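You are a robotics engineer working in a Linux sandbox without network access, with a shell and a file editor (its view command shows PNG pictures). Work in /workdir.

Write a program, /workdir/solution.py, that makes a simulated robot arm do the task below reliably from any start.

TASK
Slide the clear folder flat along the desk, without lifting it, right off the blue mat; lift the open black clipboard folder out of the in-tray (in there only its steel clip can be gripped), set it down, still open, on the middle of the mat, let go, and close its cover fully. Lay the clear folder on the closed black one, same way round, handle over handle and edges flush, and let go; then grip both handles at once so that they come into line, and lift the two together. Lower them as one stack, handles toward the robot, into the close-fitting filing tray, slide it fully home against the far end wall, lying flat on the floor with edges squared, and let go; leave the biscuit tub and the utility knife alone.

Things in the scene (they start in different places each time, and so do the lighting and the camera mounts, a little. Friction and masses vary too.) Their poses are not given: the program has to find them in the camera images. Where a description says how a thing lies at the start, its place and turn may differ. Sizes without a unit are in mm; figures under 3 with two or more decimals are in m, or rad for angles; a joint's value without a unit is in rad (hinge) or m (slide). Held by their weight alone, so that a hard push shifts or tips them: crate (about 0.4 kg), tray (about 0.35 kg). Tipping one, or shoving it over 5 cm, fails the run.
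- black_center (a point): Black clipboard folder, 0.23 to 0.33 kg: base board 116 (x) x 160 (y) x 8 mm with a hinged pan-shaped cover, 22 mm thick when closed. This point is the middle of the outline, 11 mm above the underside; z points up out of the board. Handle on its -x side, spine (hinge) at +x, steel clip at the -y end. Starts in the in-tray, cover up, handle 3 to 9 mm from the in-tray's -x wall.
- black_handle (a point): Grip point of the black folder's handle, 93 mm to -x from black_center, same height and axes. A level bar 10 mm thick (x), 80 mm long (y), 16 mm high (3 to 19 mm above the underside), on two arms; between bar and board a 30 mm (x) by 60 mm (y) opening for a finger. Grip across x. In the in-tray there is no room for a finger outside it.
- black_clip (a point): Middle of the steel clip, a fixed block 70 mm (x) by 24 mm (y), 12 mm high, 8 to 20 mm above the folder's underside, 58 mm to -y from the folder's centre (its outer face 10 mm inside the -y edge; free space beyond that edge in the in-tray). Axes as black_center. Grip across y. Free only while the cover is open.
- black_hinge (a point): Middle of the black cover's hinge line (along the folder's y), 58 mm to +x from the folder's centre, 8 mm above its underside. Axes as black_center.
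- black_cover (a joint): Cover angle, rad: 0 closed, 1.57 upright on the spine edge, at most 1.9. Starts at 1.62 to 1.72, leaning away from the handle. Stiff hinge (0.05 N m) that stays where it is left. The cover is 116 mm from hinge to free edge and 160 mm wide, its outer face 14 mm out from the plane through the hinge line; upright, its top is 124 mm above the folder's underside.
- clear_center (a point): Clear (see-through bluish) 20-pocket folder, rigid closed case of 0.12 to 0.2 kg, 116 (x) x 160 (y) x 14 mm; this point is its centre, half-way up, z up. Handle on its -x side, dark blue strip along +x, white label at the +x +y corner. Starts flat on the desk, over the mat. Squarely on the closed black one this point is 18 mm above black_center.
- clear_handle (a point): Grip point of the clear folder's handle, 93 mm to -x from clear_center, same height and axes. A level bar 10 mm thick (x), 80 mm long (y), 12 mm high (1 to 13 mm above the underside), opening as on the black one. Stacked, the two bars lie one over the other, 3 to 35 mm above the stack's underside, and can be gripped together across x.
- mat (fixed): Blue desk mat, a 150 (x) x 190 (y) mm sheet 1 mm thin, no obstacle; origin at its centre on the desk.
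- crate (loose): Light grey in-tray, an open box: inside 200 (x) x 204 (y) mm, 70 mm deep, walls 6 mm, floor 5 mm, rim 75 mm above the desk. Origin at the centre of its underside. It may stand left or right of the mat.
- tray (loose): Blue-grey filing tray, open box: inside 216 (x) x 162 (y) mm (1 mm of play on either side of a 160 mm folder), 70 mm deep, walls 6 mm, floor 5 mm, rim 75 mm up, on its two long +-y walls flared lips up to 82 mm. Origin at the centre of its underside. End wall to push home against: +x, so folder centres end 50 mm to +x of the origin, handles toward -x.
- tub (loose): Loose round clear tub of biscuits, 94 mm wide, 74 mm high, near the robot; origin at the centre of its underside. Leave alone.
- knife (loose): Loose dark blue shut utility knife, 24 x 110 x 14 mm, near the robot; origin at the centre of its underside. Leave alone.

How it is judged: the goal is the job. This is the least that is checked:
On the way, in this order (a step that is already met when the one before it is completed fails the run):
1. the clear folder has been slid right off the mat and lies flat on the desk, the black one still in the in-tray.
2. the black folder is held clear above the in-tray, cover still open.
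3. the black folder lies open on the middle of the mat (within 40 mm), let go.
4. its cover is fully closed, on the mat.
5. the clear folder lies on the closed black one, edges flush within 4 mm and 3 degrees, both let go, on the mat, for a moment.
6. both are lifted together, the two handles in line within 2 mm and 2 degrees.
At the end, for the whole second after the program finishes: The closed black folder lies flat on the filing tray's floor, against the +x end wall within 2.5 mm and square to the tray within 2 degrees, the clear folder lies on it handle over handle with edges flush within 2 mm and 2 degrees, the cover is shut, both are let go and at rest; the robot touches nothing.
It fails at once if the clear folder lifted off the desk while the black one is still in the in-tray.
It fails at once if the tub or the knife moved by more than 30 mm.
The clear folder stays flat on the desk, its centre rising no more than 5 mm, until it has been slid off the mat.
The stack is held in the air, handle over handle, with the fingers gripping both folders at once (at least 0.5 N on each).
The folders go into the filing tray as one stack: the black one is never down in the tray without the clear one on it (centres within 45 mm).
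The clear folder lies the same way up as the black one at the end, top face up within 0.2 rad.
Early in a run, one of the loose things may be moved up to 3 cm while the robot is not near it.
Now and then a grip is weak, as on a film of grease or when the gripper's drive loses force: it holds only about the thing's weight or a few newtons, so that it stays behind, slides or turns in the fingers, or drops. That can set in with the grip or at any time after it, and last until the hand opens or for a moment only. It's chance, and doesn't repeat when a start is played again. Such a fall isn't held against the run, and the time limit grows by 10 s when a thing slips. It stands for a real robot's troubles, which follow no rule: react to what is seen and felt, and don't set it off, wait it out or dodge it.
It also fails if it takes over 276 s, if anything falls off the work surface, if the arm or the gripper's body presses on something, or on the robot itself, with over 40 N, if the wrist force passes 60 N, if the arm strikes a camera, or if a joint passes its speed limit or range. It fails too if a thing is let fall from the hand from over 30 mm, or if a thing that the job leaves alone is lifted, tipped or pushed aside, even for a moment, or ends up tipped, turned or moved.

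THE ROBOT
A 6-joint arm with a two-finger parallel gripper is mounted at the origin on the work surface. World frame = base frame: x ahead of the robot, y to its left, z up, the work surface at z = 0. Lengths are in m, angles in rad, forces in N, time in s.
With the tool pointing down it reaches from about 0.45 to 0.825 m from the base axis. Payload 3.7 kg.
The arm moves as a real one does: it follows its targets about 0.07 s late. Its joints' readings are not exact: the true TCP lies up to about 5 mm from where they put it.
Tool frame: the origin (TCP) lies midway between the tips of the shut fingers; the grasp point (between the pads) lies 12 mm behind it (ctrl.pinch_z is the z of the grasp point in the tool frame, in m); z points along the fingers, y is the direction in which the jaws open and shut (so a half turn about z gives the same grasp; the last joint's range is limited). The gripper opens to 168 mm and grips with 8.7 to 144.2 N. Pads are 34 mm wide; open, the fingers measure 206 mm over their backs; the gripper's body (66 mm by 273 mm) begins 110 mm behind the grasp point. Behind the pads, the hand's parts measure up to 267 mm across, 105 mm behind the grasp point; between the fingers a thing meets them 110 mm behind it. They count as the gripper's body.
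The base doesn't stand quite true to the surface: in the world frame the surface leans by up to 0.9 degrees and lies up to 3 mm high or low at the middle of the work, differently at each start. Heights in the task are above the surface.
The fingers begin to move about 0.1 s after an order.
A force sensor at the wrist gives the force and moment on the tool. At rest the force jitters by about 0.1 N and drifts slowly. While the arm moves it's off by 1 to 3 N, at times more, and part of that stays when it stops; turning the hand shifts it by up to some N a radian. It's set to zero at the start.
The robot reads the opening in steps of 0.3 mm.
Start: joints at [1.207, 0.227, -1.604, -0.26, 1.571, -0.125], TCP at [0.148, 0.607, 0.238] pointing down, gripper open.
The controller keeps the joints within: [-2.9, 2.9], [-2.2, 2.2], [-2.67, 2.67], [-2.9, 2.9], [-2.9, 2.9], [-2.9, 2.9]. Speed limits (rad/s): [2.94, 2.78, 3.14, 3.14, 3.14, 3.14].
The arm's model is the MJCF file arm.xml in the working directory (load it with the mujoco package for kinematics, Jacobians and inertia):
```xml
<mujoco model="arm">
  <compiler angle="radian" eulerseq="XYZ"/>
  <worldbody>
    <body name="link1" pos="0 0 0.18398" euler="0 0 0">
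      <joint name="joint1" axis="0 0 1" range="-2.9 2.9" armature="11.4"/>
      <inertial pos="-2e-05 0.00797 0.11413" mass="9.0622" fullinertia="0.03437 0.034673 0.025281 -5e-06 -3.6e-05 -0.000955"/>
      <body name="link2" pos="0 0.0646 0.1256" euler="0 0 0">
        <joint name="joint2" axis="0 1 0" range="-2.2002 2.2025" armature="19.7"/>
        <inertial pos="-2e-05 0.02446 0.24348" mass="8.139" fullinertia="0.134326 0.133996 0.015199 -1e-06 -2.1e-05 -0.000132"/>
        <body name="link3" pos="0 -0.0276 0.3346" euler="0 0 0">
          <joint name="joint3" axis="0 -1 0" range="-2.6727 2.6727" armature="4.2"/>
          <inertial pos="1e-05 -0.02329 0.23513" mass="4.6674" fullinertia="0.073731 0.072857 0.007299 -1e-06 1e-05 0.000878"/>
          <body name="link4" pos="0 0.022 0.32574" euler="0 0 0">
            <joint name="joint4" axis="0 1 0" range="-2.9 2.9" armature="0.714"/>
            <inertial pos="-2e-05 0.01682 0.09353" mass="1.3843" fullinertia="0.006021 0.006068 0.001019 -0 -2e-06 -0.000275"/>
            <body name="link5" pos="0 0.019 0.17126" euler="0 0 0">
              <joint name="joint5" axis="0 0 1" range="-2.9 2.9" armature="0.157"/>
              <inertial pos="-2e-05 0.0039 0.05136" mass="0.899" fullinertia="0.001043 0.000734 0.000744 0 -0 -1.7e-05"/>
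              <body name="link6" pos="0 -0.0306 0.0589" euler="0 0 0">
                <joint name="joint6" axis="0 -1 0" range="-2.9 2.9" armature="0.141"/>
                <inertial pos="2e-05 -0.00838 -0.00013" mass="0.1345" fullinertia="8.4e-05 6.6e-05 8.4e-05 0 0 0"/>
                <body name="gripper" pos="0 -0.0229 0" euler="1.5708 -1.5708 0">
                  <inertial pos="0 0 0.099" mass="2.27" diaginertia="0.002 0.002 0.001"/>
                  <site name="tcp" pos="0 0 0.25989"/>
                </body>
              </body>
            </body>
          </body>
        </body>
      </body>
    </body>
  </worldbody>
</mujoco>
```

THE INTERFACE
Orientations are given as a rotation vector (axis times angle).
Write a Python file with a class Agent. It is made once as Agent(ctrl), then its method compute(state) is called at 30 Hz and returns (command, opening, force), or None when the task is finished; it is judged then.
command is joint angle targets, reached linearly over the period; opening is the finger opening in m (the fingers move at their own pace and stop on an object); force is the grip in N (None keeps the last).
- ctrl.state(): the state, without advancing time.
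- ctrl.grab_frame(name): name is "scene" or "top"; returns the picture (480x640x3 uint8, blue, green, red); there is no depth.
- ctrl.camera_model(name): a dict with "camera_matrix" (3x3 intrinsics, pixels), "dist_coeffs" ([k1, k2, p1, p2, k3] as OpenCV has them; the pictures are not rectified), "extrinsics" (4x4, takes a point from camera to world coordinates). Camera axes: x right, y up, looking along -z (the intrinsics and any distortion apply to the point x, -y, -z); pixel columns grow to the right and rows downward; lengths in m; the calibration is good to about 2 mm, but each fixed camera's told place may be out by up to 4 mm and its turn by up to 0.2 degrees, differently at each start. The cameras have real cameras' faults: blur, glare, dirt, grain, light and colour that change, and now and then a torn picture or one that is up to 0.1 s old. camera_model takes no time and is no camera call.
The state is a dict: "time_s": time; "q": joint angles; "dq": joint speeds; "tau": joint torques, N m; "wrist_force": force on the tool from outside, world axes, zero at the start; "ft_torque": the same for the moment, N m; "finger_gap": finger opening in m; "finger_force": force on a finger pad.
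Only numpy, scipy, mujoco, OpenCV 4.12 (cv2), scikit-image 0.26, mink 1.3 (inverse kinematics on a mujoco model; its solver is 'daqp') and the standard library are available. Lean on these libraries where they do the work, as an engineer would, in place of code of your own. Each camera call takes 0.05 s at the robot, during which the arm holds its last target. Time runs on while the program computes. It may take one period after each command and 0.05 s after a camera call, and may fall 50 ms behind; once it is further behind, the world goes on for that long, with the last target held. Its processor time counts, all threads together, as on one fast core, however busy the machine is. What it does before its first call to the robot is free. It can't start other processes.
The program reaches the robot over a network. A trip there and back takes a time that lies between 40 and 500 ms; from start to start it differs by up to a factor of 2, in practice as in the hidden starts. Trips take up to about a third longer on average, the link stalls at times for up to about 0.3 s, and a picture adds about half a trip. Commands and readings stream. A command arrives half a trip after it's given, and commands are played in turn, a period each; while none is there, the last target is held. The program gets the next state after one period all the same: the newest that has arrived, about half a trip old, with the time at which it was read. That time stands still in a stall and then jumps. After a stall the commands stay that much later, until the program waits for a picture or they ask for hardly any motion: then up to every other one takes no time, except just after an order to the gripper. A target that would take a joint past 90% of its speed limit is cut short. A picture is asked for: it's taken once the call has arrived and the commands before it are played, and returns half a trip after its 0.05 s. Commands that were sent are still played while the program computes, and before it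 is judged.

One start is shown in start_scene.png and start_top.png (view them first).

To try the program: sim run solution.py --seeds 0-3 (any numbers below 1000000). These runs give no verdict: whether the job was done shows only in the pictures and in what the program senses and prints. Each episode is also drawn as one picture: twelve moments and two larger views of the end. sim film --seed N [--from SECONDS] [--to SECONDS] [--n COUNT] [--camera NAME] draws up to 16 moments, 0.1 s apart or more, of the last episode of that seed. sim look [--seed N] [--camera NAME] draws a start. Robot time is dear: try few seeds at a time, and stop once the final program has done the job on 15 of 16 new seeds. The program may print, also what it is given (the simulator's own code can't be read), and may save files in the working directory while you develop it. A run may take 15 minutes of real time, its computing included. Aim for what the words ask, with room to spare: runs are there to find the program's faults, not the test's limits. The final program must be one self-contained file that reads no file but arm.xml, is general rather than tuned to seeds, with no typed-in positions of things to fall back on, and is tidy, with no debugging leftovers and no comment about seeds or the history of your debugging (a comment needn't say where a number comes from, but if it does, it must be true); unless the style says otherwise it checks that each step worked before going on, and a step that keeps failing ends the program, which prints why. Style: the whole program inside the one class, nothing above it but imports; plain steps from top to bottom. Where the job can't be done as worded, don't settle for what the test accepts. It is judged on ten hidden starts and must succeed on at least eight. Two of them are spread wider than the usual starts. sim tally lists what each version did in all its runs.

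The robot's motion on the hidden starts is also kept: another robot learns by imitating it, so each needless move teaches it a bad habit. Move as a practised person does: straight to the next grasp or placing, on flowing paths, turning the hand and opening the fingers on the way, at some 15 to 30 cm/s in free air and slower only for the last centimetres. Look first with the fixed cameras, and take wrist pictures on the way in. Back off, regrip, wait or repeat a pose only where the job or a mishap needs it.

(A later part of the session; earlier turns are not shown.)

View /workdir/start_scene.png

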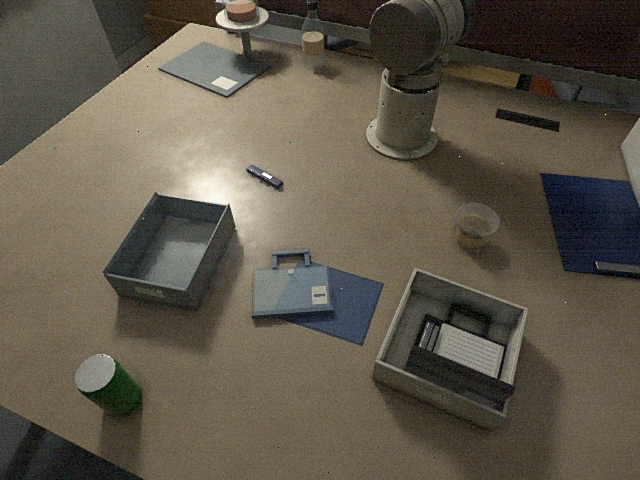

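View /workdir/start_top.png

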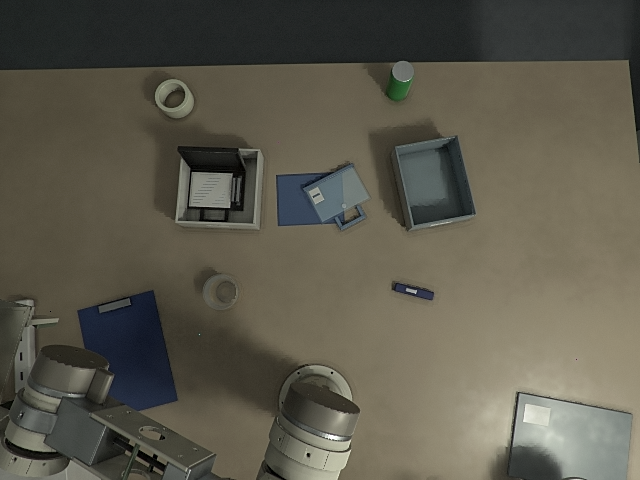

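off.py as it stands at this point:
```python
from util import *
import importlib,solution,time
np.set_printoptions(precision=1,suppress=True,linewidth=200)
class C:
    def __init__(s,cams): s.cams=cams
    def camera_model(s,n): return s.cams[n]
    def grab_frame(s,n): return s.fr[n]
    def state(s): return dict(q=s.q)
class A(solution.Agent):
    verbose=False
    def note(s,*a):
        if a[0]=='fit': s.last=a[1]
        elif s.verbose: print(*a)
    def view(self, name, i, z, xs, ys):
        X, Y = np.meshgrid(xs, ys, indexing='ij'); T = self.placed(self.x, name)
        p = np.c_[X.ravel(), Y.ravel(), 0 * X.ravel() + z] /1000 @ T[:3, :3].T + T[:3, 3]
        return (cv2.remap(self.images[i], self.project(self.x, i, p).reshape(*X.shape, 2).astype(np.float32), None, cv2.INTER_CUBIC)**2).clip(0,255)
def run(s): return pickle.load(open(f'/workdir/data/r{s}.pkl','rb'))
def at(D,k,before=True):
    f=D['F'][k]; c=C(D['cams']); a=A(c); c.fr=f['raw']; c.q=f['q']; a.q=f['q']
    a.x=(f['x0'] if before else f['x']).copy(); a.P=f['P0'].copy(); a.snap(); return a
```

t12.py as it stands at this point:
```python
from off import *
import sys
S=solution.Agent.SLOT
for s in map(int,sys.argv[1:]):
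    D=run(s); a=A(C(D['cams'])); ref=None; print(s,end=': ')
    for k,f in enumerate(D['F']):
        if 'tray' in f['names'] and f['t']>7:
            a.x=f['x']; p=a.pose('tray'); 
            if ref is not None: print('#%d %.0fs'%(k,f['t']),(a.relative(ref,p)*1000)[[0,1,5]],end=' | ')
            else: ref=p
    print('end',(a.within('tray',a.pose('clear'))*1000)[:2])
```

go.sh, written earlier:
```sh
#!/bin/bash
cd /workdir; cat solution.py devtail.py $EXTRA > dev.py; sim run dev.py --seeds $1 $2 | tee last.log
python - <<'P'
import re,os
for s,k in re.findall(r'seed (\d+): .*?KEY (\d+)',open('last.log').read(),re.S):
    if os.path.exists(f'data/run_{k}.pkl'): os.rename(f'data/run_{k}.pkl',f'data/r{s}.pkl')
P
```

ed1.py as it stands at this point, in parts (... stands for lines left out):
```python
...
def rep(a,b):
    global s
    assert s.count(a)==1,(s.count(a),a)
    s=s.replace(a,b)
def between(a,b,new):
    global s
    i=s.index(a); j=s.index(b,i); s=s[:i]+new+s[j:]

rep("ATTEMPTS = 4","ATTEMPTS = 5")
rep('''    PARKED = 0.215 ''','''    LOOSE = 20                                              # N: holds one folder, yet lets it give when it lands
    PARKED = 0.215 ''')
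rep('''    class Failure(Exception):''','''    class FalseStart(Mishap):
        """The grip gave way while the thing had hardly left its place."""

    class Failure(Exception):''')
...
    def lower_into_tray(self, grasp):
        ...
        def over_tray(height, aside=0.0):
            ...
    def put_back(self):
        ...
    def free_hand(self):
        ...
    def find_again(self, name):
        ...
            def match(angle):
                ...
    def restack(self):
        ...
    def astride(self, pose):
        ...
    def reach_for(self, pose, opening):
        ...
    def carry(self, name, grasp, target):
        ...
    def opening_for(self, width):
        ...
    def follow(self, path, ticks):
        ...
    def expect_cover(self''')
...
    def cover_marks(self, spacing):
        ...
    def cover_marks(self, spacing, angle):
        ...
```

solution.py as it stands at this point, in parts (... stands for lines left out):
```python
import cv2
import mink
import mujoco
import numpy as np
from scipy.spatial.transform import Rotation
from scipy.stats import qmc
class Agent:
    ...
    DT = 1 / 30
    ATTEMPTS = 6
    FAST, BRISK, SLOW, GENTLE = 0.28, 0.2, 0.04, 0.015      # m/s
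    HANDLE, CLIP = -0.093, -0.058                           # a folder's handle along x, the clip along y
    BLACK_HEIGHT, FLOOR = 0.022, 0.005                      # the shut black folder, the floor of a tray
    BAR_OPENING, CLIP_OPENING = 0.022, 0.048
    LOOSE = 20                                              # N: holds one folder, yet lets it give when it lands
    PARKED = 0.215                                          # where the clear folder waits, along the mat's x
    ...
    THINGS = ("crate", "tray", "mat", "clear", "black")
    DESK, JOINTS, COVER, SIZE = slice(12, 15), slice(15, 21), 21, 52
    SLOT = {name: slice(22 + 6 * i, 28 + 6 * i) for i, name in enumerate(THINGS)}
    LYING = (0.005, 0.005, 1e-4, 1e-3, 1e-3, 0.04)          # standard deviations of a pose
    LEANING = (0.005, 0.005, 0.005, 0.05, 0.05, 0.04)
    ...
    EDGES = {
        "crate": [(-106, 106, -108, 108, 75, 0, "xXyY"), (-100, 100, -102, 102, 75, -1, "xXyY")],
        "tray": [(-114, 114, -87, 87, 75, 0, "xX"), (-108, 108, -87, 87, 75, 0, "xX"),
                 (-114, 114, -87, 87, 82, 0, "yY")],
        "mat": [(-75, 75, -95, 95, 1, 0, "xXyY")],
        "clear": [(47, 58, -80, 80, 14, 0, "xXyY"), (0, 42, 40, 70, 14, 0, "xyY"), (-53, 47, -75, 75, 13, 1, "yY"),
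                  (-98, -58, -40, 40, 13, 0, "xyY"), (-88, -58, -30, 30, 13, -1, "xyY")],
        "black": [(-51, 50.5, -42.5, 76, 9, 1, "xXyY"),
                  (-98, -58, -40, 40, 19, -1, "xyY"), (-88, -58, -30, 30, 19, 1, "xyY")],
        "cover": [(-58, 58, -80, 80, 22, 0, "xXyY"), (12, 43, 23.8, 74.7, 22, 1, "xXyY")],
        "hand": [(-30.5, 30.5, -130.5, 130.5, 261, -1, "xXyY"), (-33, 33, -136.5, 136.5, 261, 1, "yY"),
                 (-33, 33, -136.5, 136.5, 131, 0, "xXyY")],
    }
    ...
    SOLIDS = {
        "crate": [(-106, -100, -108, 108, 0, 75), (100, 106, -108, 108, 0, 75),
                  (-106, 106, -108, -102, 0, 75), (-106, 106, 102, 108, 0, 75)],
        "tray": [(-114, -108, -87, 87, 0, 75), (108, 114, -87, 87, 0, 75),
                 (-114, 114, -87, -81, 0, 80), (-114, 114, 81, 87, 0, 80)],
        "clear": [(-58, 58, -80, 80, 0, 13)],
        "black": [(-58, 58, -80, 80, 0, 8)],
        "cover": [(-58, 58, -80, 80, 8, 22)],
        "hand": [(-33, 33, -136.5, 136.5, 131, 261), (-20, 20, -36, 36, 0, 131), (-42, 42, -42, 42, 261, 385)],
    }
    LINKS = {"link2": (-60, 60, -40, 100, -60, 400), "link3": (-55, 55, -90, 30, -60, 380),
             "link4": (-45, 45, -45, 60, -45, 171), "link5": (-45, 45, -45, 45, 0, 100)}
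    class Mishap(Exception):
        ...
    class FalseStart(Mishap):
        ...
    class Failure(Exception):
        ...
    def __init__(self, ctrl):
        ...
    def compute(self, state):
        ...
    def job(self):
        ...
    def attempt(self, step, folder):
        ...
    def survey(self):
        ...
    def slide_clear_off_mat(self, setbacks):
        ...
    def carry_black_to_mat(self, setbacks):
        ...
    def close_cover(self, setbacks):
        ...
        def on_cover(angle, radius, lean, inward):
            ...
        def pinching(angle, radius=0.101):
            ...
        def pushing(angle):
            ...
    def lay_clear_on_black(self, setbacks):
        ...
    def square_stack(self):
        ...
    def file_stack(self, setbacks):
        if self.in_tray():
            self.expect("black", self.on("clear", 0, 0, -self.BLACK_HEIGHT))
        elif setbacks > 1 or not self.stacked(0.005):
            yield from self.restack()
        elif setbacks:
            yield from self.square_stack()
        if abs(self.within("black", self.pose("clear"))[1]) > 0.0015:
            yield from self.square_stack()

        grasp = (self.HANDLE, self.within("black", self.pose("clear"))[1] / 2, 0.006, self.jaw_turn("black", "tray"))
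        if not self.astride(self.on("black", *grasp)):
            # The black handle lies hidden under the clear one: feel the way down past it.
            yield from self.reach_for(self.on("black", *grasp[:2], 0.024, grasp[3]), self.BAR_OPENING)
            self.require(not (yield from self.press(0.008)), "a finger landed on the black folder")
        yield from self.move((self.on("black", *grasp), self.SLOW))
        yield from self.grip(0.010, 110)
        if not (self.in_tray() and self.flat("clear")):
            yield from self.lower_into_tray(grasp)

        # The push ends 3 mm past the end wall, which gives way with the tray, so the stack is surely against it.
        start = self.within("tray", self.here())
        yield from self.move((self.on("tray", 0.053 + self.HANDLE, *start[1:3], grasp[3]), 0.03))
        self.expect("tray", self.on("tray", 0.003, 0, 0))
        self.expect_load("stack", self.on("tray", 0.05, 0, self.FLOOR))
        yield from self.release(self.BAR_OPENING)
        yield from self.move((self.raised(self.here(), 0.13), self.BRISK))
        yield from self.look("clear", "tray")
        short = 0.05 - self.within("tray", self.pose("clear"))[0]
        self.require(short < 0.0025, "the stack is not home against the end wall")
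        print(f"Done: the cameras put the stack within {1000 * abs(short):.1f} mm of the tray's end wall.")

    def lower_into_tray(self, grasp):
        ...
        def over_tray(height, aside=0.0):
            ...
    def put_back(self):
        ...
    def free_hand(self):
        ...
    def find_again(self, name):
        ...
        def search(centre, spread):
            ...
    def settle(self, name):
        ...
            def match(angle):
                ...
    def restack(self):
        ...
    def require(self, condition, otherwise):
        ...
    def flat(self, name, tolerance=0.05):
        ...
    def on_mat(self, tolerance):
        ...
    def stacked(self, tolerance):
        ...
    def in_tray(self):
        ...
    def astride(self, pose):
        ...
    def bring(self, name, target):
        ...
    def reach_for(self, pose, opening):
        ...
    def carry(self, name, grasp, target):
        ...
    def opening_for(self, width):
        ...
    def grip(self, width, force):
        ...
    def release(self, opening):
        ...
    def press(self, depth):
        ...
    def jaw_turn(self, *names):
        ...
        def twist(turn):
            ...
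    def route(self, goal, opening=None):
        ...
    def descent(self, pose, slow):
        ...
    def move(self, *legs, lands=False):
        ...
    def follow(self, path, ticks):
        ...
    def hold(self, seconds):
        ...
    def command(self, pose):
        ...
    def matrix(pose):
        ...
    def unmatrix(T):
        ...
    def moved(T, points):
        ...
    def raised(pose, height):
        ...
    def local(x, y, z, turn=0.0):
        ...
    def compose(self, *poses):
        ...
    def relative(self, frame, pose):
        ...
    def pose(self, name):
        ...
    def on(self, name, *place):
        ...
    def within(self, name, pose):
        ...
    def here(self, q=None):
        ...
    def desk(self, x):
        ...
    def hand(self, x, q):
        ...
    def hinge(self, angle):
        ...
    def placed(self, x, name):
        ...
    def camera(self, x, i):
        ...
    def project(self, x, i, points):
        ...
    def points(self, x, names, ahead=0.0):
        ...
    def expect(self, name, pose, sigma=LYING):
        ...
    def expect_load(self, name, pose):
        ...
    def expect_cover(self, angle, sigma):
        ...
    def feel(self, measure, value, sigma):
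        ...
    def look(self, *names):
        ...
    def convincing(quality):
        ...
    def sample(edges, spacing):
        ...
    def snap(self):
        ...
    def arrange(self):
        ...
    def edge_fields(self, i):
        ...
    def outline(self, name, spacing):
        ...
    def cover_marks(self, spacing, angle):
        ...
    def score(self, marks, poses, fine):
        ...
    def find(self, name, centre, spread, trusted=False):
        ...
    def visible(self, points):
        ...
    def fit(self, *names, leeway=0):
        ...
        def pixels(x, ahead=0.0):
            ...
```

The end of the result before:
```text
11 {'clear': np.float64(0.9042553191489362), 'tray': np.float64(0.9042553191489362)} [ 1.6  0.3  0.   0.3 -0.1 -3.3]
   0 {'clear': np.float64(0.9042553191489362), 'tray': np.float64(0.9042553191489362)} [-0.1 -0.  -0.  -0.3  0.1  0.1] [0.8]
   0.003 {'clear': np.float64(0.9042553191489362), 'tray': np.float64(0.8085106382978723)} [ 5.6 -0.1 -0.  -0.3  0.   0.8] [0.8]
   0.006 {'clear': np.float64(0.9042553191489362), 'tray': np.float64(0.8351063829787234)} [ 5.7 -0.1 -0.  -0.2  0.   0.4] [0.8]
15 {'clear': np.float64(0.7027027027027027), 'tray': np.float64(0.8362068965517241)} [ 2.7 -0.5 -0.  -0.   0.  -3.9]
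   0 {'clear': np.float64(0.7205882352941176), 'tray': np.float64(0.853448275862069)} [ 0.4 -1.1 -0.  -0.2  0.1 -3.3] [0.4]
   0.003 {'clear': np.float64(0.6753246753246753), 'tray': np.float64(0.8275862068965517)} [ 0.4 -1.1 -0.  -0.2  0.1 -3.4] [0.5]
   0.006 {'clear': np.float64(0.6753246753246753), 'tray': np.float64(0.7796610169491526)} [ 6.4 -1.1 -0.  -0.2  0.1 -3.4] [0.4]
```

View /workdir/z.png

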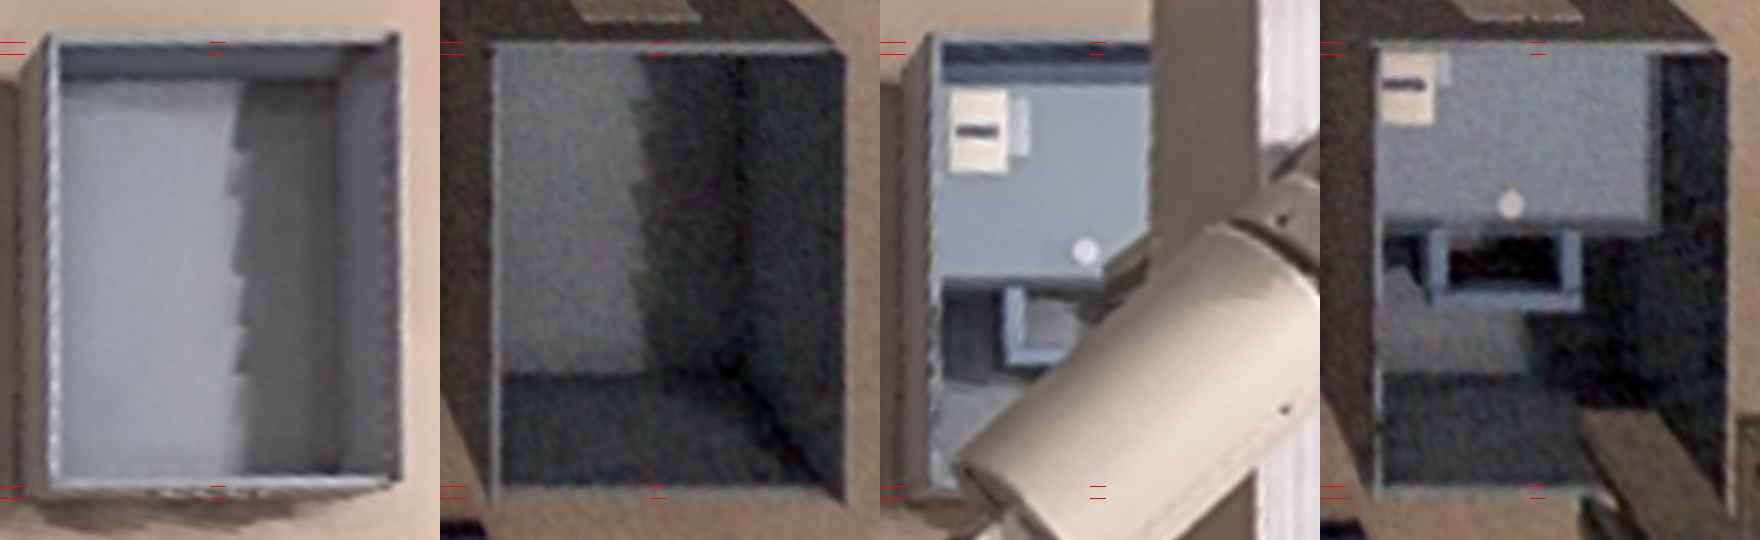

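```bash
cd /workdir && cat > t14.py <<'E'
from off import *
import sys
def strips(a,name='tray'):
    out=[]
    for i in range(2):
        for c in (111,-111):
            im=a.view(name,i,75,np.arange(c+15,c-15,-.25),np.arange(70,-70,-2.5)).astype(np.uint8)
            im=(255*(im/255)**.7).astype(np.uint8)
            for r in (48,72): im[r,:8]=(0,0,255)
            out.append(im)
    return np.hstack([np.vstack(out[:2]),np.vstack(out[2:]),np.zeros((240,6,3),np.uint8)])
def start(s):
    D=load(s); c=C(D['cams']); a=A(c); fr=D['fr']
    c.fr={k:(v[0] if isinstance(v,list) else v) for k,v in fr.items()} if isinstance(fr,dict) else fr[0]
    st=D['st'][0] if isinstance(D['st'],list) else D['st']; c.q=st['q']; a.q=np.array(c.q); return a
def start206():
    D=run(206); f=D['F'][0]; c=C(D['cams']); a=A(c); c.fr=f['raw']; c.q=f['q']; a.q=f['q']; return a
if __name__=='__main__':
    o=[]
    for s in range(26):
        a=start(s) if s<24 else start206() if s==24 else at(run(206),5,False)
        if s<25: a.survey()
        im=strips(a); cv2.putText(im,str(s),(40,15),0,.5,(0,255,0)); o.append(im)
    cv2.imwrite('z.png',np.vstack([np.hstack(o[:13]),np.hstack(o[13:])]))
E
python t14.py
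```

View /workdir/z.png

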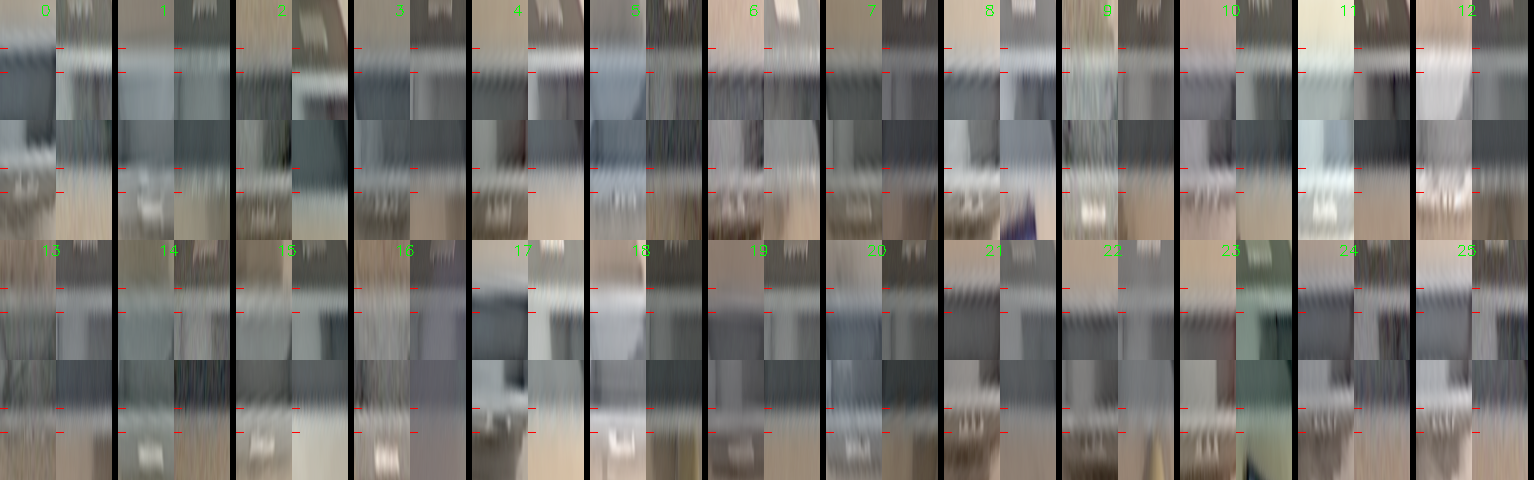

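```bash
cd /workdir && cat > t15.py <<'E'
from t14 import *
from multiprocessing import Pool
base=[(-114, 114, -87, 87, 75, 0, "xX"), (-108, 108, -87, 87, 75, 0, "xX"),(-114, 114, -87, 87, 82, 0, "yY")]
pol=[base[0],(-108, 108, -87, 87, 75, -1, "xX"),base[2]]
V={'base':base,'pol':pol,'pol+floor':pol+[(-108,108,-81,81,5,0,"xX")],'pol+floor+foot':pol+[(-108,108,-81,81,5,0,"xX"),(-114,114,-87,87,0,0,"X")],'pol+floor4':pol+[(-108,108,-81,81,5,0,"xXyY")]}
def one(z):
    v,s=z; A.EDGES=dict(A.EDGES,tray=V[v]); a=start(s) if s<24 else start206()
    Q=[]; f=a.fit
    def fit(*n,**k):
        q=f(*n,**k); Q.append(q); return q
    a.fit=fit; a.survey()
    # where the tray's middle falls in each picture
    p=a.moved(a.placed(a.x,'tray'),np.array([[0,0,.075],[.001,0,.075]])); uv=[a.project(a.x,i,p) for i in range(2)]
    return np.array(uv),Q[0]['tray'],len(Q),strips(a)
if __name__=='__main__':
    R={v:Pool(4).map(one,[(v,s) for s in range(25)]) for v in V}
    for v in V:
        print(v,'q',np.sort([r[1] for r in R[v]])[[0,1,12]]*100,'n',max(r[2] for r in R[v]))
        for i in range(2):
            print('  ',np.array([np.dot(r[0][i,0]-b[0][i,0],b[0][i,1]-b[0][i,0])/np.sum((b[0][i,1]-b[0][i,0])**2) for r,b in zip(R[v],R['base'])]))
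    pickle.dump(R,open('t15.pkl','wb'))
E
OMP_NUM_THREADS=1 python t15.py
```

```text
base q [84.6 85.6 92.6] n 2
   [0. 0. 0. 0. 0. 0. 0. 0. 0. 0. 0. 0. 0. 0. 0. 0. 0. 0. 0. 0. 0. 0. 0. 0. 0.]
   [0. 0. 0. 0. 0. 0. 0. 0. 0. 0. 0. 0. 0. 0. 0. 0. 0. 0. 0. 0. 0. 0. 0. 0. 0.]
pol q [85.6 87.2 93.1] n 2
   [ 5.4 -0.  -0.4 -0.   0.  -0.   0.  -0.   0.  -0.  -0.   0.  -0.  -0.   0.  -0.  -0.1  4.7  0.   0.  -0.   5.3  0.   0.   5.1]
   [ 0.8 -0.  -5.7  0.  -0.  -0.  -0.   0.   0.  -0.   0.  -0.   0.  -0.  -0.  -0.   0.   0.3  0.  -0.  -0.   0.4  0.  -0.   0.2]
pol+floor q [77.6 83.6 89.4] n 2
   [ 5.5  0.1 -0.4 -0.  -0.   0.   0.1  0.   0.  -0.  -0.  -0.   0.1  0.   0.  -0.  -0.   4.8  0.  -0.1 -0.   5.3  0.  -0.   5.1]
   [ 0.7  0.  -5.7 -0.  -0.   0.   0.1 -0.  -0.1  0.  -0.1 -0.   0.   0.   0.  -0.   0.   0.3  0.  -0.  -0.   0.3 -0.  -0.1  0.1]
pol+floor+foot q [75.  78.9 88.1] n 2
   [ 5.5  0.1 -0.4 -0.  -0.  -0.   0.1  0.   0.  -0.  -0.  -0.   0.1  0.   0.  -0.  -0.   4.8  0.  -0.1 -0.   5.2  0.  -0.   5.1]
   [ 0.5  0.  -5.8 -0.1 -0.1  0.   0.1  0.  -0.1  0.  -0.1 -0.   0.   0.  -0.   0.   0.   0.1  0.1  0.   0.   0.2 -0.1 -0.2 -0.1]
pol+floor4 q [71.7 77.3 85.4] n 2
   [ 5.5  0.1 -0.4 -0.  -0.  -0.   0.1  0.   0.1 -0.  -0.  -0.   0.  -0.   0.  -0.  -0.   4.8  0.  -0.1 -0.1  5.3  0.  -0.   5.1]
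   [ 0.7  0.  -5.7 -0.  -0.   0.   0.1 -0.  -0.1 -0.  -0.1 -0.   0.   0.  -0.  -0.   0.   0.3  0.  -0.  -0.   0.3 -0.  -0.1  0.1]
```

```bash
cd /workdir && cat > t16.py <<'E'
from t15 import *
def look(z):
    v,s,k=z; A.EDGES=dict(A.EDGES,tray=V[v]); D=run(s); out=[]
    for dx in (-.005,-.0025,0,.0025,.005):
        a=at(D,k,False); ref=a.pose('tray'); a.find('tray',a.on('tray',dx,0,0),(.04,.04,0,0,0,.25),True); a.fit('tray'); out.append(a.relative(ref,a.pose('tray'))[0]*1000)
    return out
def crate(s):
    A.EDGES=dict(A.EDGES,tray=pol); a=start(s) if s<24 else start206(); a.survey(); out=[]
    for i in range(2):
        col=[]
        for c in (103,-103): col.append(a.view('crate',i,75,np.arange(c+10,c-10,-.25),np.arange(70,-70,-2.5)))
        for c in (105,-105): col.append(a.view('crate',i,75,np.arange(70,-70,-2.5),np.arange(c+10,c-10,-.25)).transpose(1,0,2))
        for im in col: im[[28,52],:8]=(0,0,255)
        out.append(np.vstack(col))
    return np.hstack(out+[np.zeros((320,6,3))]).astype(np.uint8)
if __name__=='__main__':
    J=[(s,k) for s in (3,4,5,6,8,9,11,13,14,15,12) for k,f in enumerate(run(s)['F']) if f['names']==('clear','tray')]
    for v in ('base','pol','pol+floor','pol+floor+foot'):
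        r=np.array(Pool(4).map(look,[(v,*j) for j in J])); print(v,len(J),'aliased',(abs(r)>3).sum(0))
    o=Pool(4).map(crate,range(25)); o.append(o[0]*0)
    R=pickle.load(open('t15.pkl','rb'))['pol']; t=[r[3] for r in R]; t.append(t[0]*0)
    cv2.imwrite('z.png',np.vstack([np.hstack(t[:13]),np.hstack(t[13:]),np.hstack(o[:13]),np.hstack(o[13:])]))
E
OMP_NUM_THREADS=1 python t16.py
```

View /workdir/z.png

```text
base 24 aliased [0 0 0 0 0]
pol 24 aliased [1 0 0 0 0]
pol+floor 24 aliased [2 0 0 0 0]
pol+floor+foot 24 aliased [1 1 0 0 0]
```

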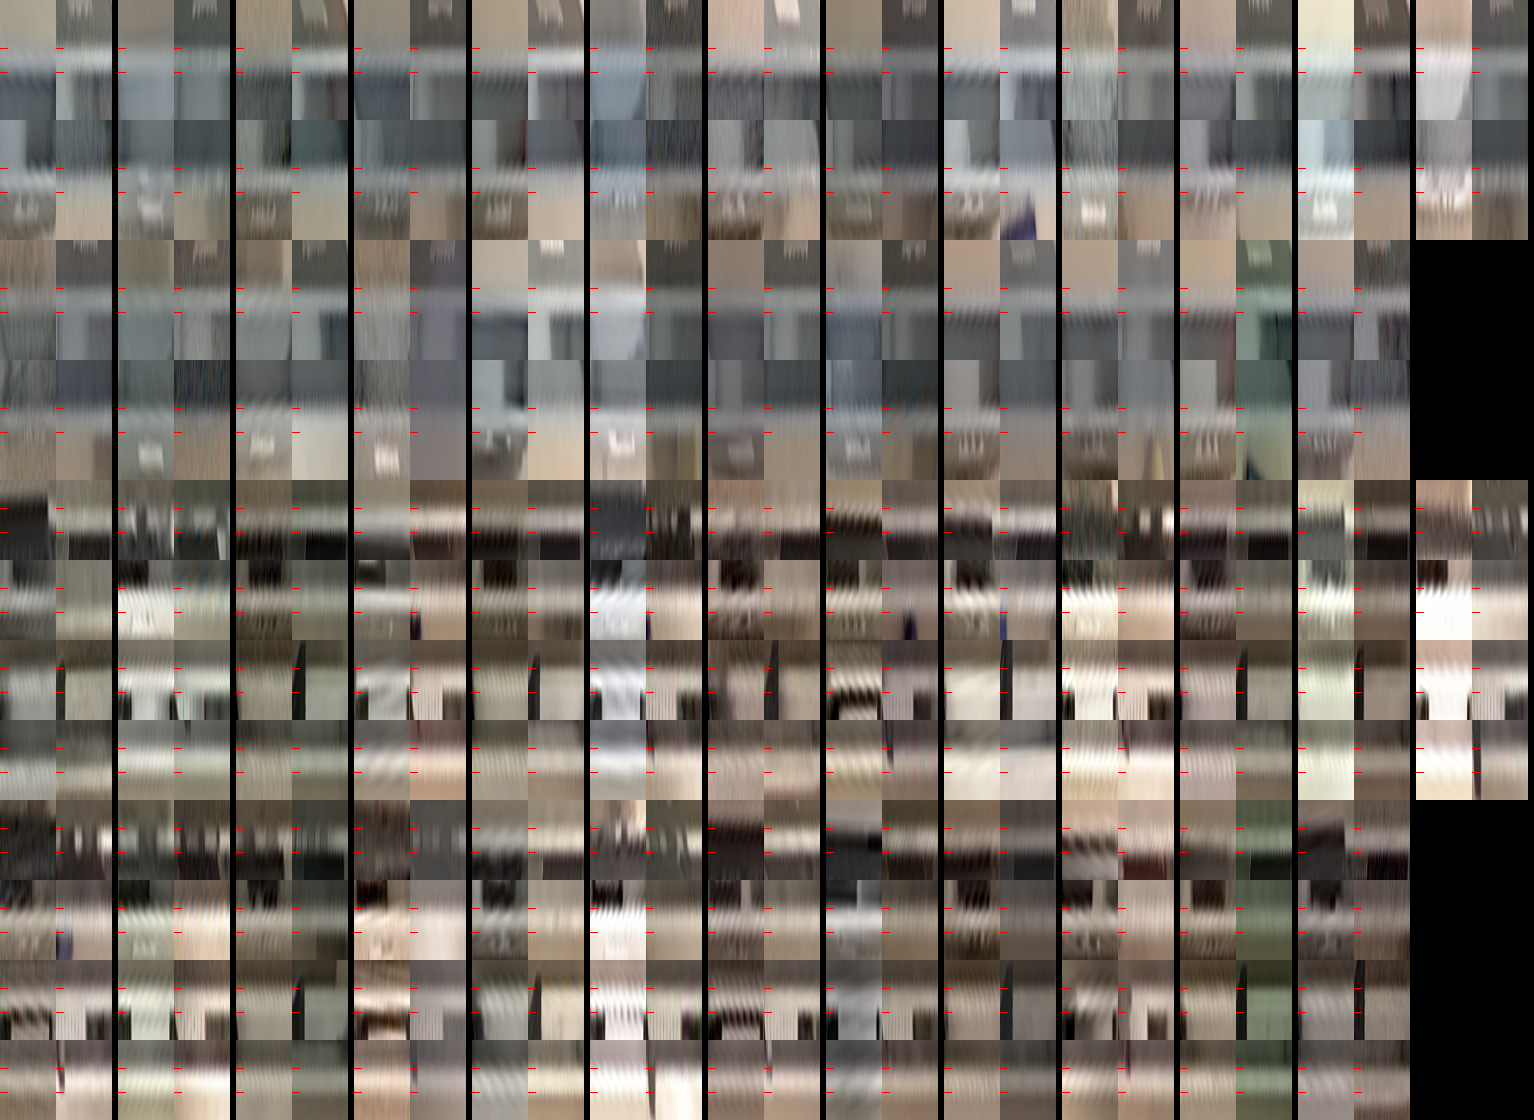

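```bash
cd /workdir && cp solution.py v12.py && cat > ed8.py <<'E'
exec(open('ed1.py').read().split('rep("ATTEMPTS')[0])
rep('(-108, 108, -87, 87, 75, 0, "xX")','(-108, 108, -87, 87, 75, -1, "xX")')
rep("ends 3 mm past","ends 5 mm past")
rep("0.053 + self.HANDLE","0.055 + self.HANDLE")
rep('self.on("tray", 0.003, 0, 0)','self.on("tray", 0.005, 0, 0)')
rep('''short = 0.05 - self.within("tray", self.pose("clear"))[0]''','''off = abs(self.within("tray", self.pose("clear"))[0] - 0.05)''')
rep("short < 0.0025","off < 0.0025")
rep("abs(short)","off")
open('solution.py','w').write(s)
E
python ed8.py; ./go.sh 206; python t12.py 206; md5sum solution.py; sim run solution.py --seeds 300-304
```

```text
seed 206: ran (44.19 s, 2.24 s of it while the program computed)
  peaks (forces smoothed over 0.04 s; joint_speed as a share of its limit): {'wrist_N': 16.01, 'joint_speed': 0.64}
  printed:
    KEY 30738
    lay clear on black: the grip is weak
    Done: the cameras put the stack within 0.6 mm of the tray's end wall.
seed 206 drawn, picture: /workdir/pics/film_70_206.png
1 run
206: #13 33s [-0.1  0.3 -0.5] | #15 37s [-0.4  1.2 -0.9] | #17 43s [ 4.8  0.5 -1.5] | end [49.4  0.4]
a5f61a8d57981de469633ff14f63fdb3  solution.py
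seed 300: ran (42.33 s, 1.99 s of it while the program computed)
  peaks (forces smoothed over 0.04 s; joint_speed as a share of its limit): {'wrist_N': 21.29, 'joint_speed': 0.59}
  printed:
    Done: the cameras put the stack within 0.1 mm of the tray's end wall.
seed 301: ran (42.18 s, 2.03 s of it while the program computed)
  peaks (forces smoothed over 0.04 s; joint_speed as a share of its limit): {'wrist_N': 8.5, 'joint_speed': 0.59}
  printed:
    Done: the cameras put the stack within 0.2 mm of the tray's end wall.
seed 302: ran (41.58 s, 2.27 s of it while the program computed)
  peaks (forces smoothed over 0.04 s; joint_speed as a share of its limit): {'wrist_N': 13.82, 'joint_speed': 0.62}
  printed:
    Done: the cameras put the stack within 0.3 mm of the tray's end wall.
seed 303: ran (42.57 s, 1.95 s of it while the program computed)
  peaks (forces smoothed over 0.04 s; joint_speed as a share of its limit): {'wrist_N': 17.84, 'joint_speed': 0.6}
  printed:
    Done: the cameras put the stack within 0.1 mm of the tray's end wall.
seed 304: ran (46.3 s, 2.03 s of it while the program computed)
  peaks (forces smoothed over 0.04 s; joint_speed as a share of its limit): {'wrist_N': 20.82, 'joint_speed': 0.62}
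  printed:
    carry black to mat: the grip is weak
    Done: the cameras put the stack within 0.0 mm of the tray's end wall.
seed 300 drawn, picture: /workdir/pics/film_75_300.png
seed 301 drawn, picture: /workdir/pics/film_75_301.png
seed 302 drawn, picture: /workdir/pics/film_75_302.png
seed 303 drawn, picture: /workdir/pics/film_75_303.png
seed 304 drawn, picture: /workdir/pics/film_75_304.png
5 run
```

```bash
cd /workdir && sim run solution.py --seeds 305-310 | grep -v drawn
```

```text
seed 305: ran (42.37 s, 2.33 s of it while the program computed)
  peaks (forces smoothed over 0.04 s; joint_speed as a share of its limit): {'wrist_N': 8.88, 'joint_speed': 0.62}
  printed:
    Done: the cameras put the stack within 0.2 mm of the tray's end wall.
seed 306: ran (41.64 s, 2.29 s of it while the program computed)
  peaks (forces smoothed over 0.04 s; joint_speed as a share of its limit): {'wrist_N': 16.64, 'joint_speed': 0.61}
  printed:
    Done: the cameras put the stack within 0.1 mm of the tray's end wall.
seed 307: ran (46.95 s, 2.02 s of it while the program computed)
  peaks (forces smoothed over 0.04 s; joint_speed as a share of its limit): {'wrist_N': 15.71, 'joint_speed': 0.61}
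  printed:
    Done: the cameras put the stack within 0.5 mm of the tray's end wall.
seed 308: ran (41.42 s, 1.92 s of it while the program computed)
  peaks (forces smoothed over 0.04 s; joint_speed as a share of its limit): {'wrist_N': 10.72, 'joint_speed': 0.62}
  printed:
    Done: the cameras put the stack within 0.3 mm of the tray's end wall.
seed 309: ran (41.27 s, 1.93 s of it while the program computed)
  peaks (forces smoothed over 0.04 s; joint_speed as a share of its limit): {'wrist_N': 15.19, 'joint_speed': 0.59}
  printed:
    Done: the cameras put the stack within 0.4 mm of the tray's end wall.
seed 310: ran (42.03 s, 2.15 s of it while the program computed)
  peaks (forces smoothed over 0.04 s; joint_speed as a share of its limit): {'wrist_N': 10.25, 'joint_speed': 0.59}
  printed:
    Done: the cameras put the stack within 0.0 mm of the tray's end wall.
6 run
```

```bash
cd /workdir && sim run solution.py --seeds 311-315 | grep -v drawn; sim tally | tail -8; md5sum solution.py; python - <<'E'
import cv2,numpy as np,glob
o=[cv2.resize(cv2.imread(glob.glob(f'pics/film_*_{s}.png')[0])[675:,600:],(480,360),interpolation=cv2.INTER_AREA) for s in range(300,316)]
cv2.imwrite('z.png',np.vstack([np.hstack(o[i:i+4]) for i in range(0,16,4)]))
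E
sim film --seed 307 --from 12 --to 46 --n 16 --camera scene
```

View /workdir/z.png

```text
seed 311: ran (42.46 s, 2.03 s of it while the program computed)
  peaks (forces smoothed over 0.04 s; joint_speed as a share of its limit): {'wrist_N': 16.24, 'joint_speed': 0.62}
  printed:
    lay clear on black: the grip is weak
    Done: the cameras put the stack within 0.1 mm of the tray's end wall.
seed 312: ran (47.02 s, 2.13 s of it while the program computed)
  peaks (forces smoothed over 0.04 s; joint_speed as a share of its limit): {'wrist_N': 14.57, 'joint_speed': 0.62}
  printed:
    carry black to mat: the grip is weak
    Done: the cameras put the stack within 0.2 mm of the tray's end wall.
seed 313: ran (42.11 s, 2.06 s of it while the program computed)
  peaks (forces smoothed over 0.04 s; joint_speed as a share of its limit): {'wrist_N': 17.25, 'joint_speed': 0.6}
  printed:
    Done: the cameras put the stack within 0.5 mm of the tray's end wall.
seed 314: ran (41.05 s, 2.08 s of it while the program computed)
  peaks (forces smoothed over 0.04 s; joint_speed as a share of its limit): {'wrist_N': 23.27, 'joint_speed': 0.6}
  printed:
    Done: the cameras put the stack within 0.2 mm of the tray's end wall.
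seed 315: ran (45.04 s, 2.26 s of it while the program computed)
  peaks (forces smoothed over 0.04 s; joint_speed as a share of its limit): {'wrist_N': 9.88, 'joint_speed': 0.62}
  printed:
    file stack: the grip is weak
    Done: the cameras put the stack within 0.4 mm of the tray's end wall.
5 run
version 14, dev.py: 1 runs, on seeds 103; peak wrist force 11 N, highest fall 0 mm, largest shift of a thing to be left alone 0 mm
version 15, dev.py: 1 runs, on seeds 16; peak wrist force 20 N, highest fall 0 mm, largest shift of a thing to be left alone 0 mm
version 16, dev.py: 1 runs, on seeds 16; peak wrist force 20 N, highest fall 0 mm, largest shift of a thing to be left alone 0 mm
version 17, dev.py: 1 runs, on seeds 16; peak wrist force 20 N, highest fall 0 mm, largest shift of a thing to be left alone 0 mm
version 18, solution.py: 11 runs, on seeds 200-210; peak wrist force 20 N, highest fall 2 mm, largest shift of a thing to be left alone 0 mm
version 19, dev.py: 1 runs, on seeds 206; peak wrist force 16 N, highest fall 0 mm, largest shift of a thing to be left alone 0 mm
version 20, dev.py: 1 runs, on seeds 206; peak wrist force 16 N, highest fall 0 mm, largest shift of a thing to be left alone 0 mm
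version 21, solution.py as it stands: 16 runs, on seeds 300-315; peak wrist force 23 N, highest fall 0 mm, largest shift of a thing to be left alone 0 mm
a5f61a8d57981de469633ff14f63fdb3  solution.py
picture: /workdir/pics/part_7_307.png
```

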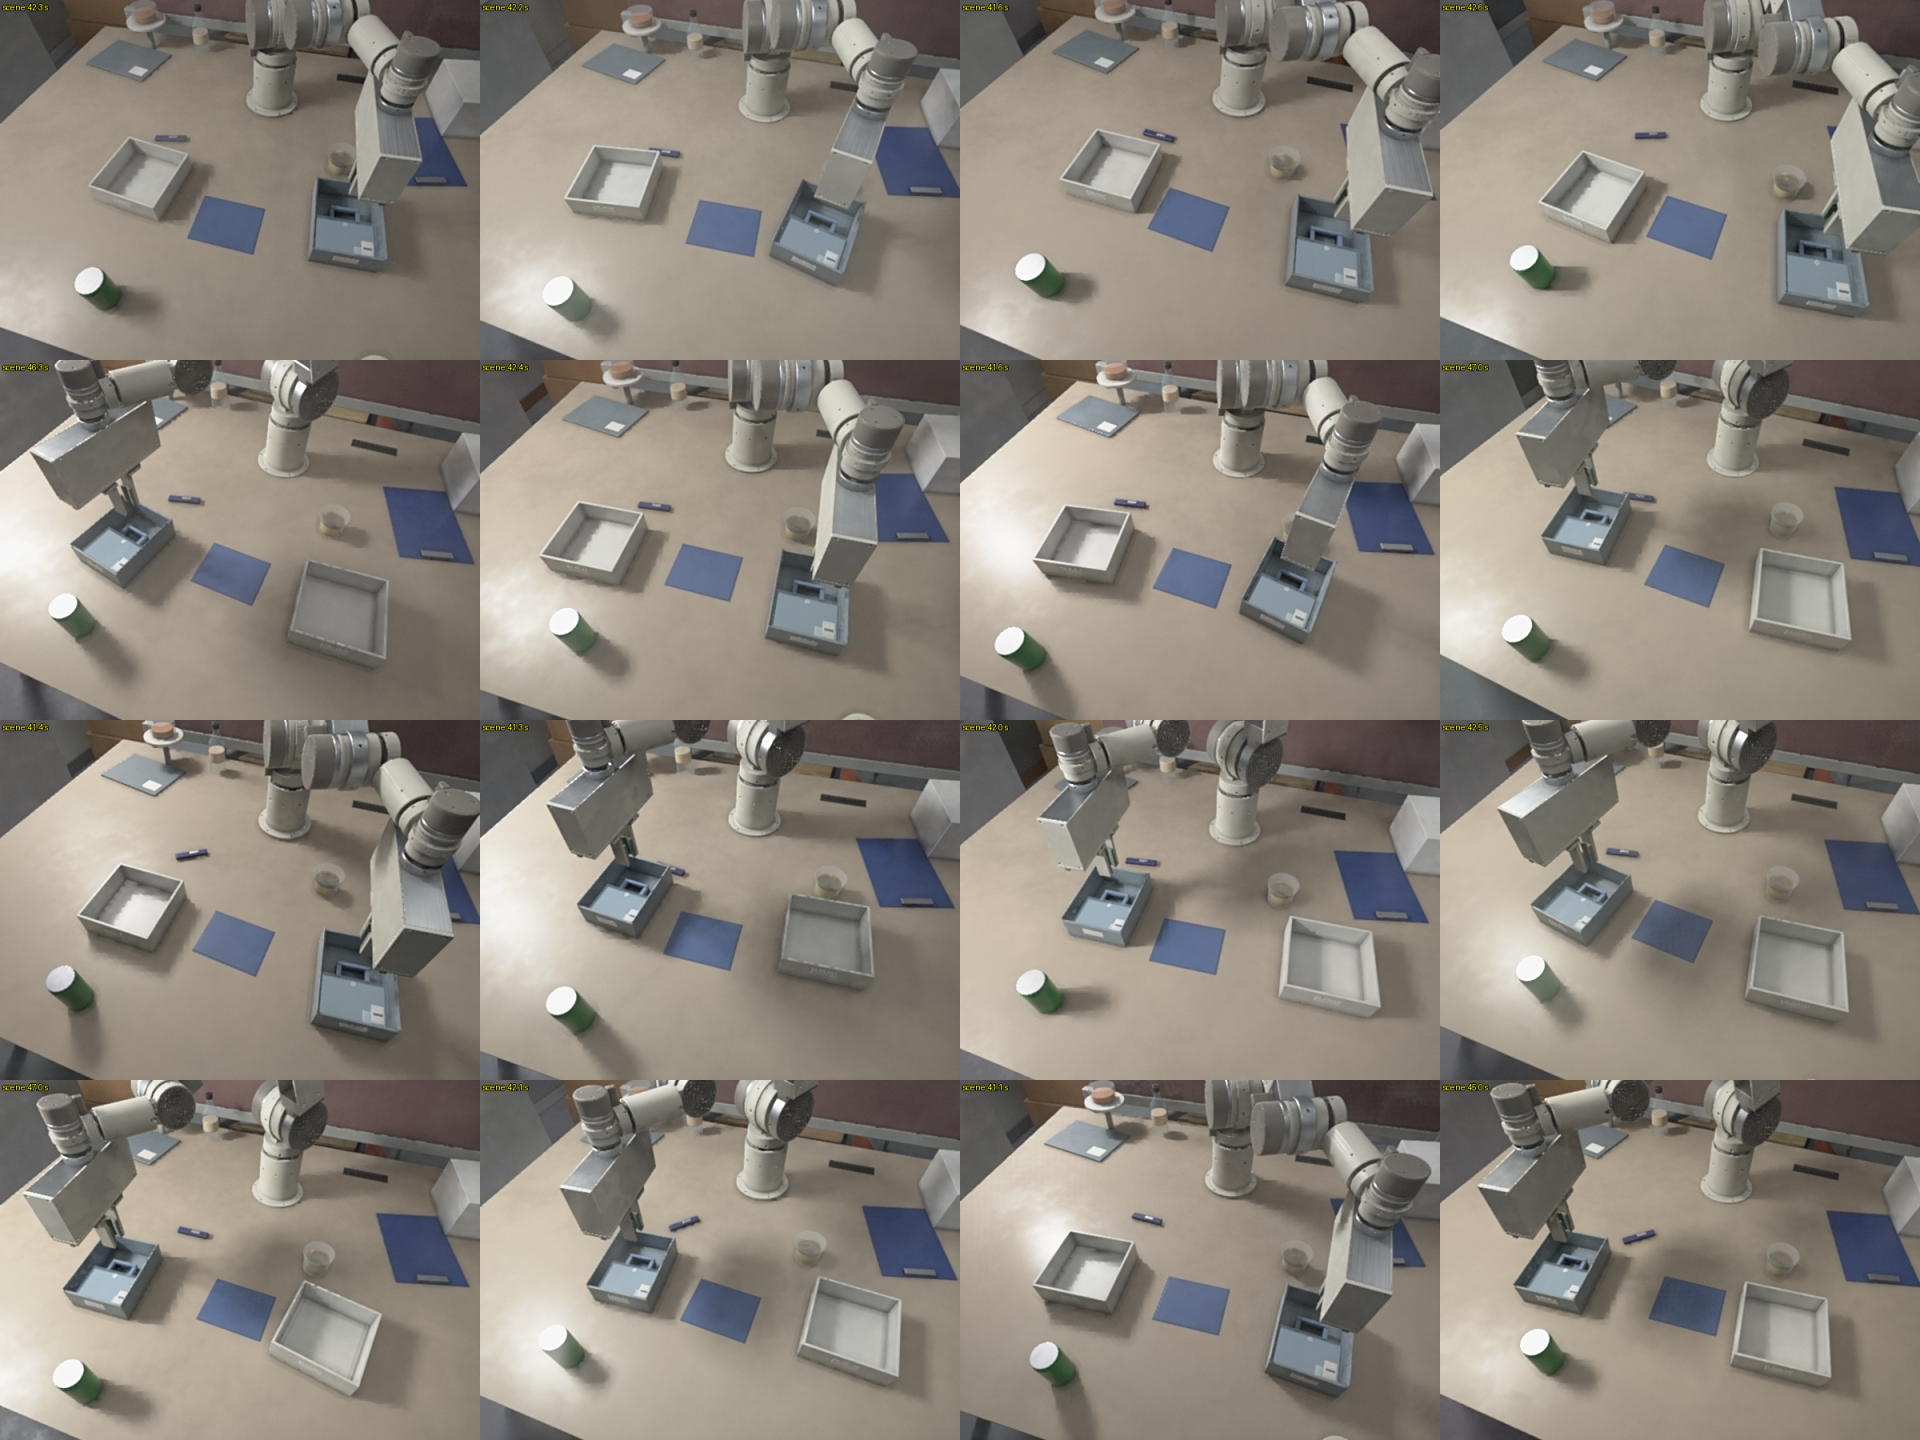

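View /workdir/pics/part_7_307.png

```bash
cd /workdir && grep -n "note\|open(\|print(\|seed" solution.py; head -10 solution.py; awk 'length>120' solution.py; sim tally | sed -n 9,14p
```

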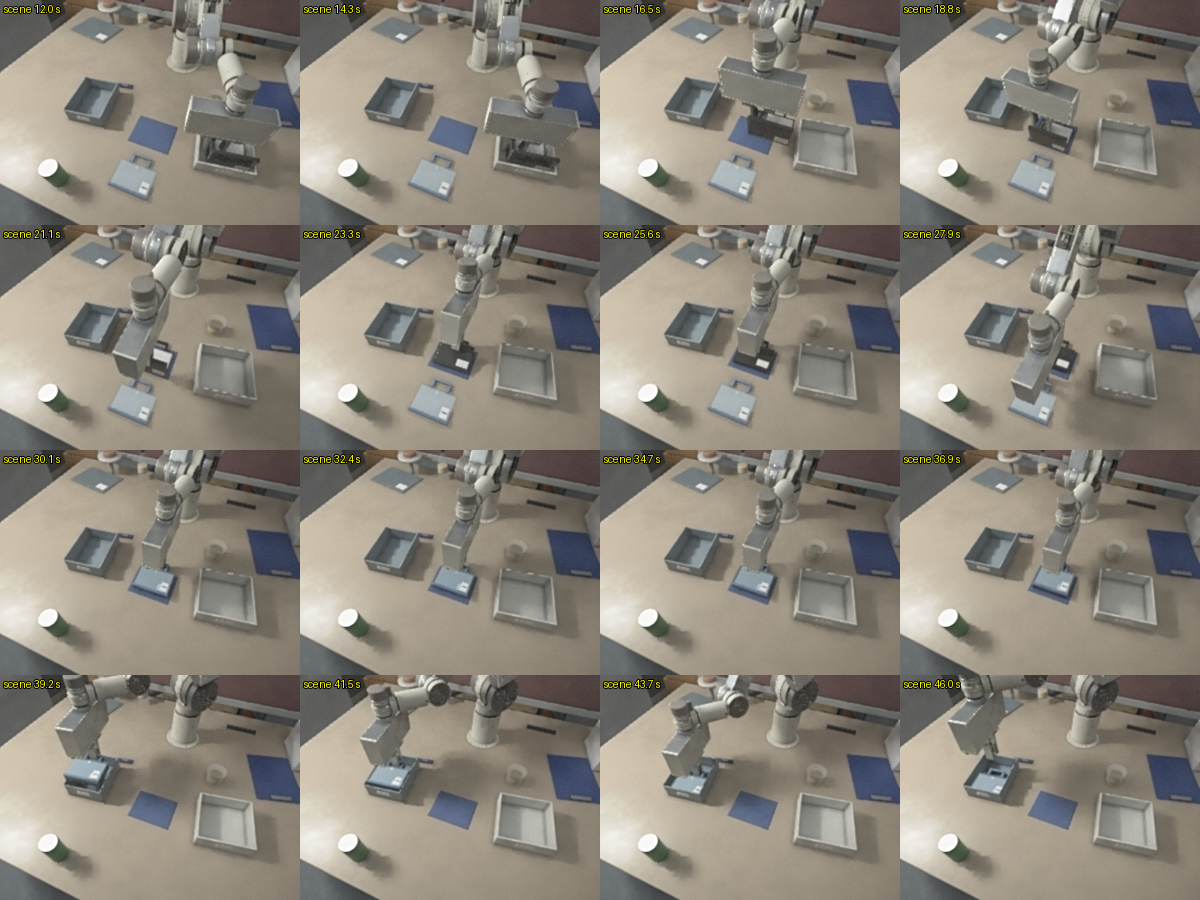

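```text
86:        self.scatter = 2 * qmc.Sobol(6, seed=0).random_base2(18) - 1
119:            print(f"Stopped: {why}")
148:                print(f"{title}: {why}")
279:        print(f"Done: the cameras put the stack within {1000 * off:.1f} mm of the tray's end wall.")
import cv2
import mink
import mujoco
import numpy as np
from scipy.spatial.transform import Rotation
from scipy.stats import qmc


class Agent:
    """Clears the mat, stacks the two folders on it and files the stack in the tray.
version 17, dev.py: 1 runs, on seeds 16; peak wrist force 20 N, highest fall 0 mm, largest shift of a thing to be left alone 0 mm
version 18, solution.py: 11 runs, on seeds 200-210; peak wrist force 20 N, highest fall 2 mm, largest shift of a thing to be left alone 0 mm
version 19, dev.py: 1 runs, on seeds 206; peak wrist force 16 N, highest fall 0 mm, largest shift of a thing to be left alone 0 mm
version 20, dev.py: 1 runs, on seeds 206; peak wrist force 16 N, highest fall 0 mm, largest shift of a thing to be left alone 0 mm
version 21, solution.py as it stands: 16 runs, on seeds 300-315; peak wrist force 23 N, highest fall 0 mm, largest shift of a thing to be left alone 0 mm
```

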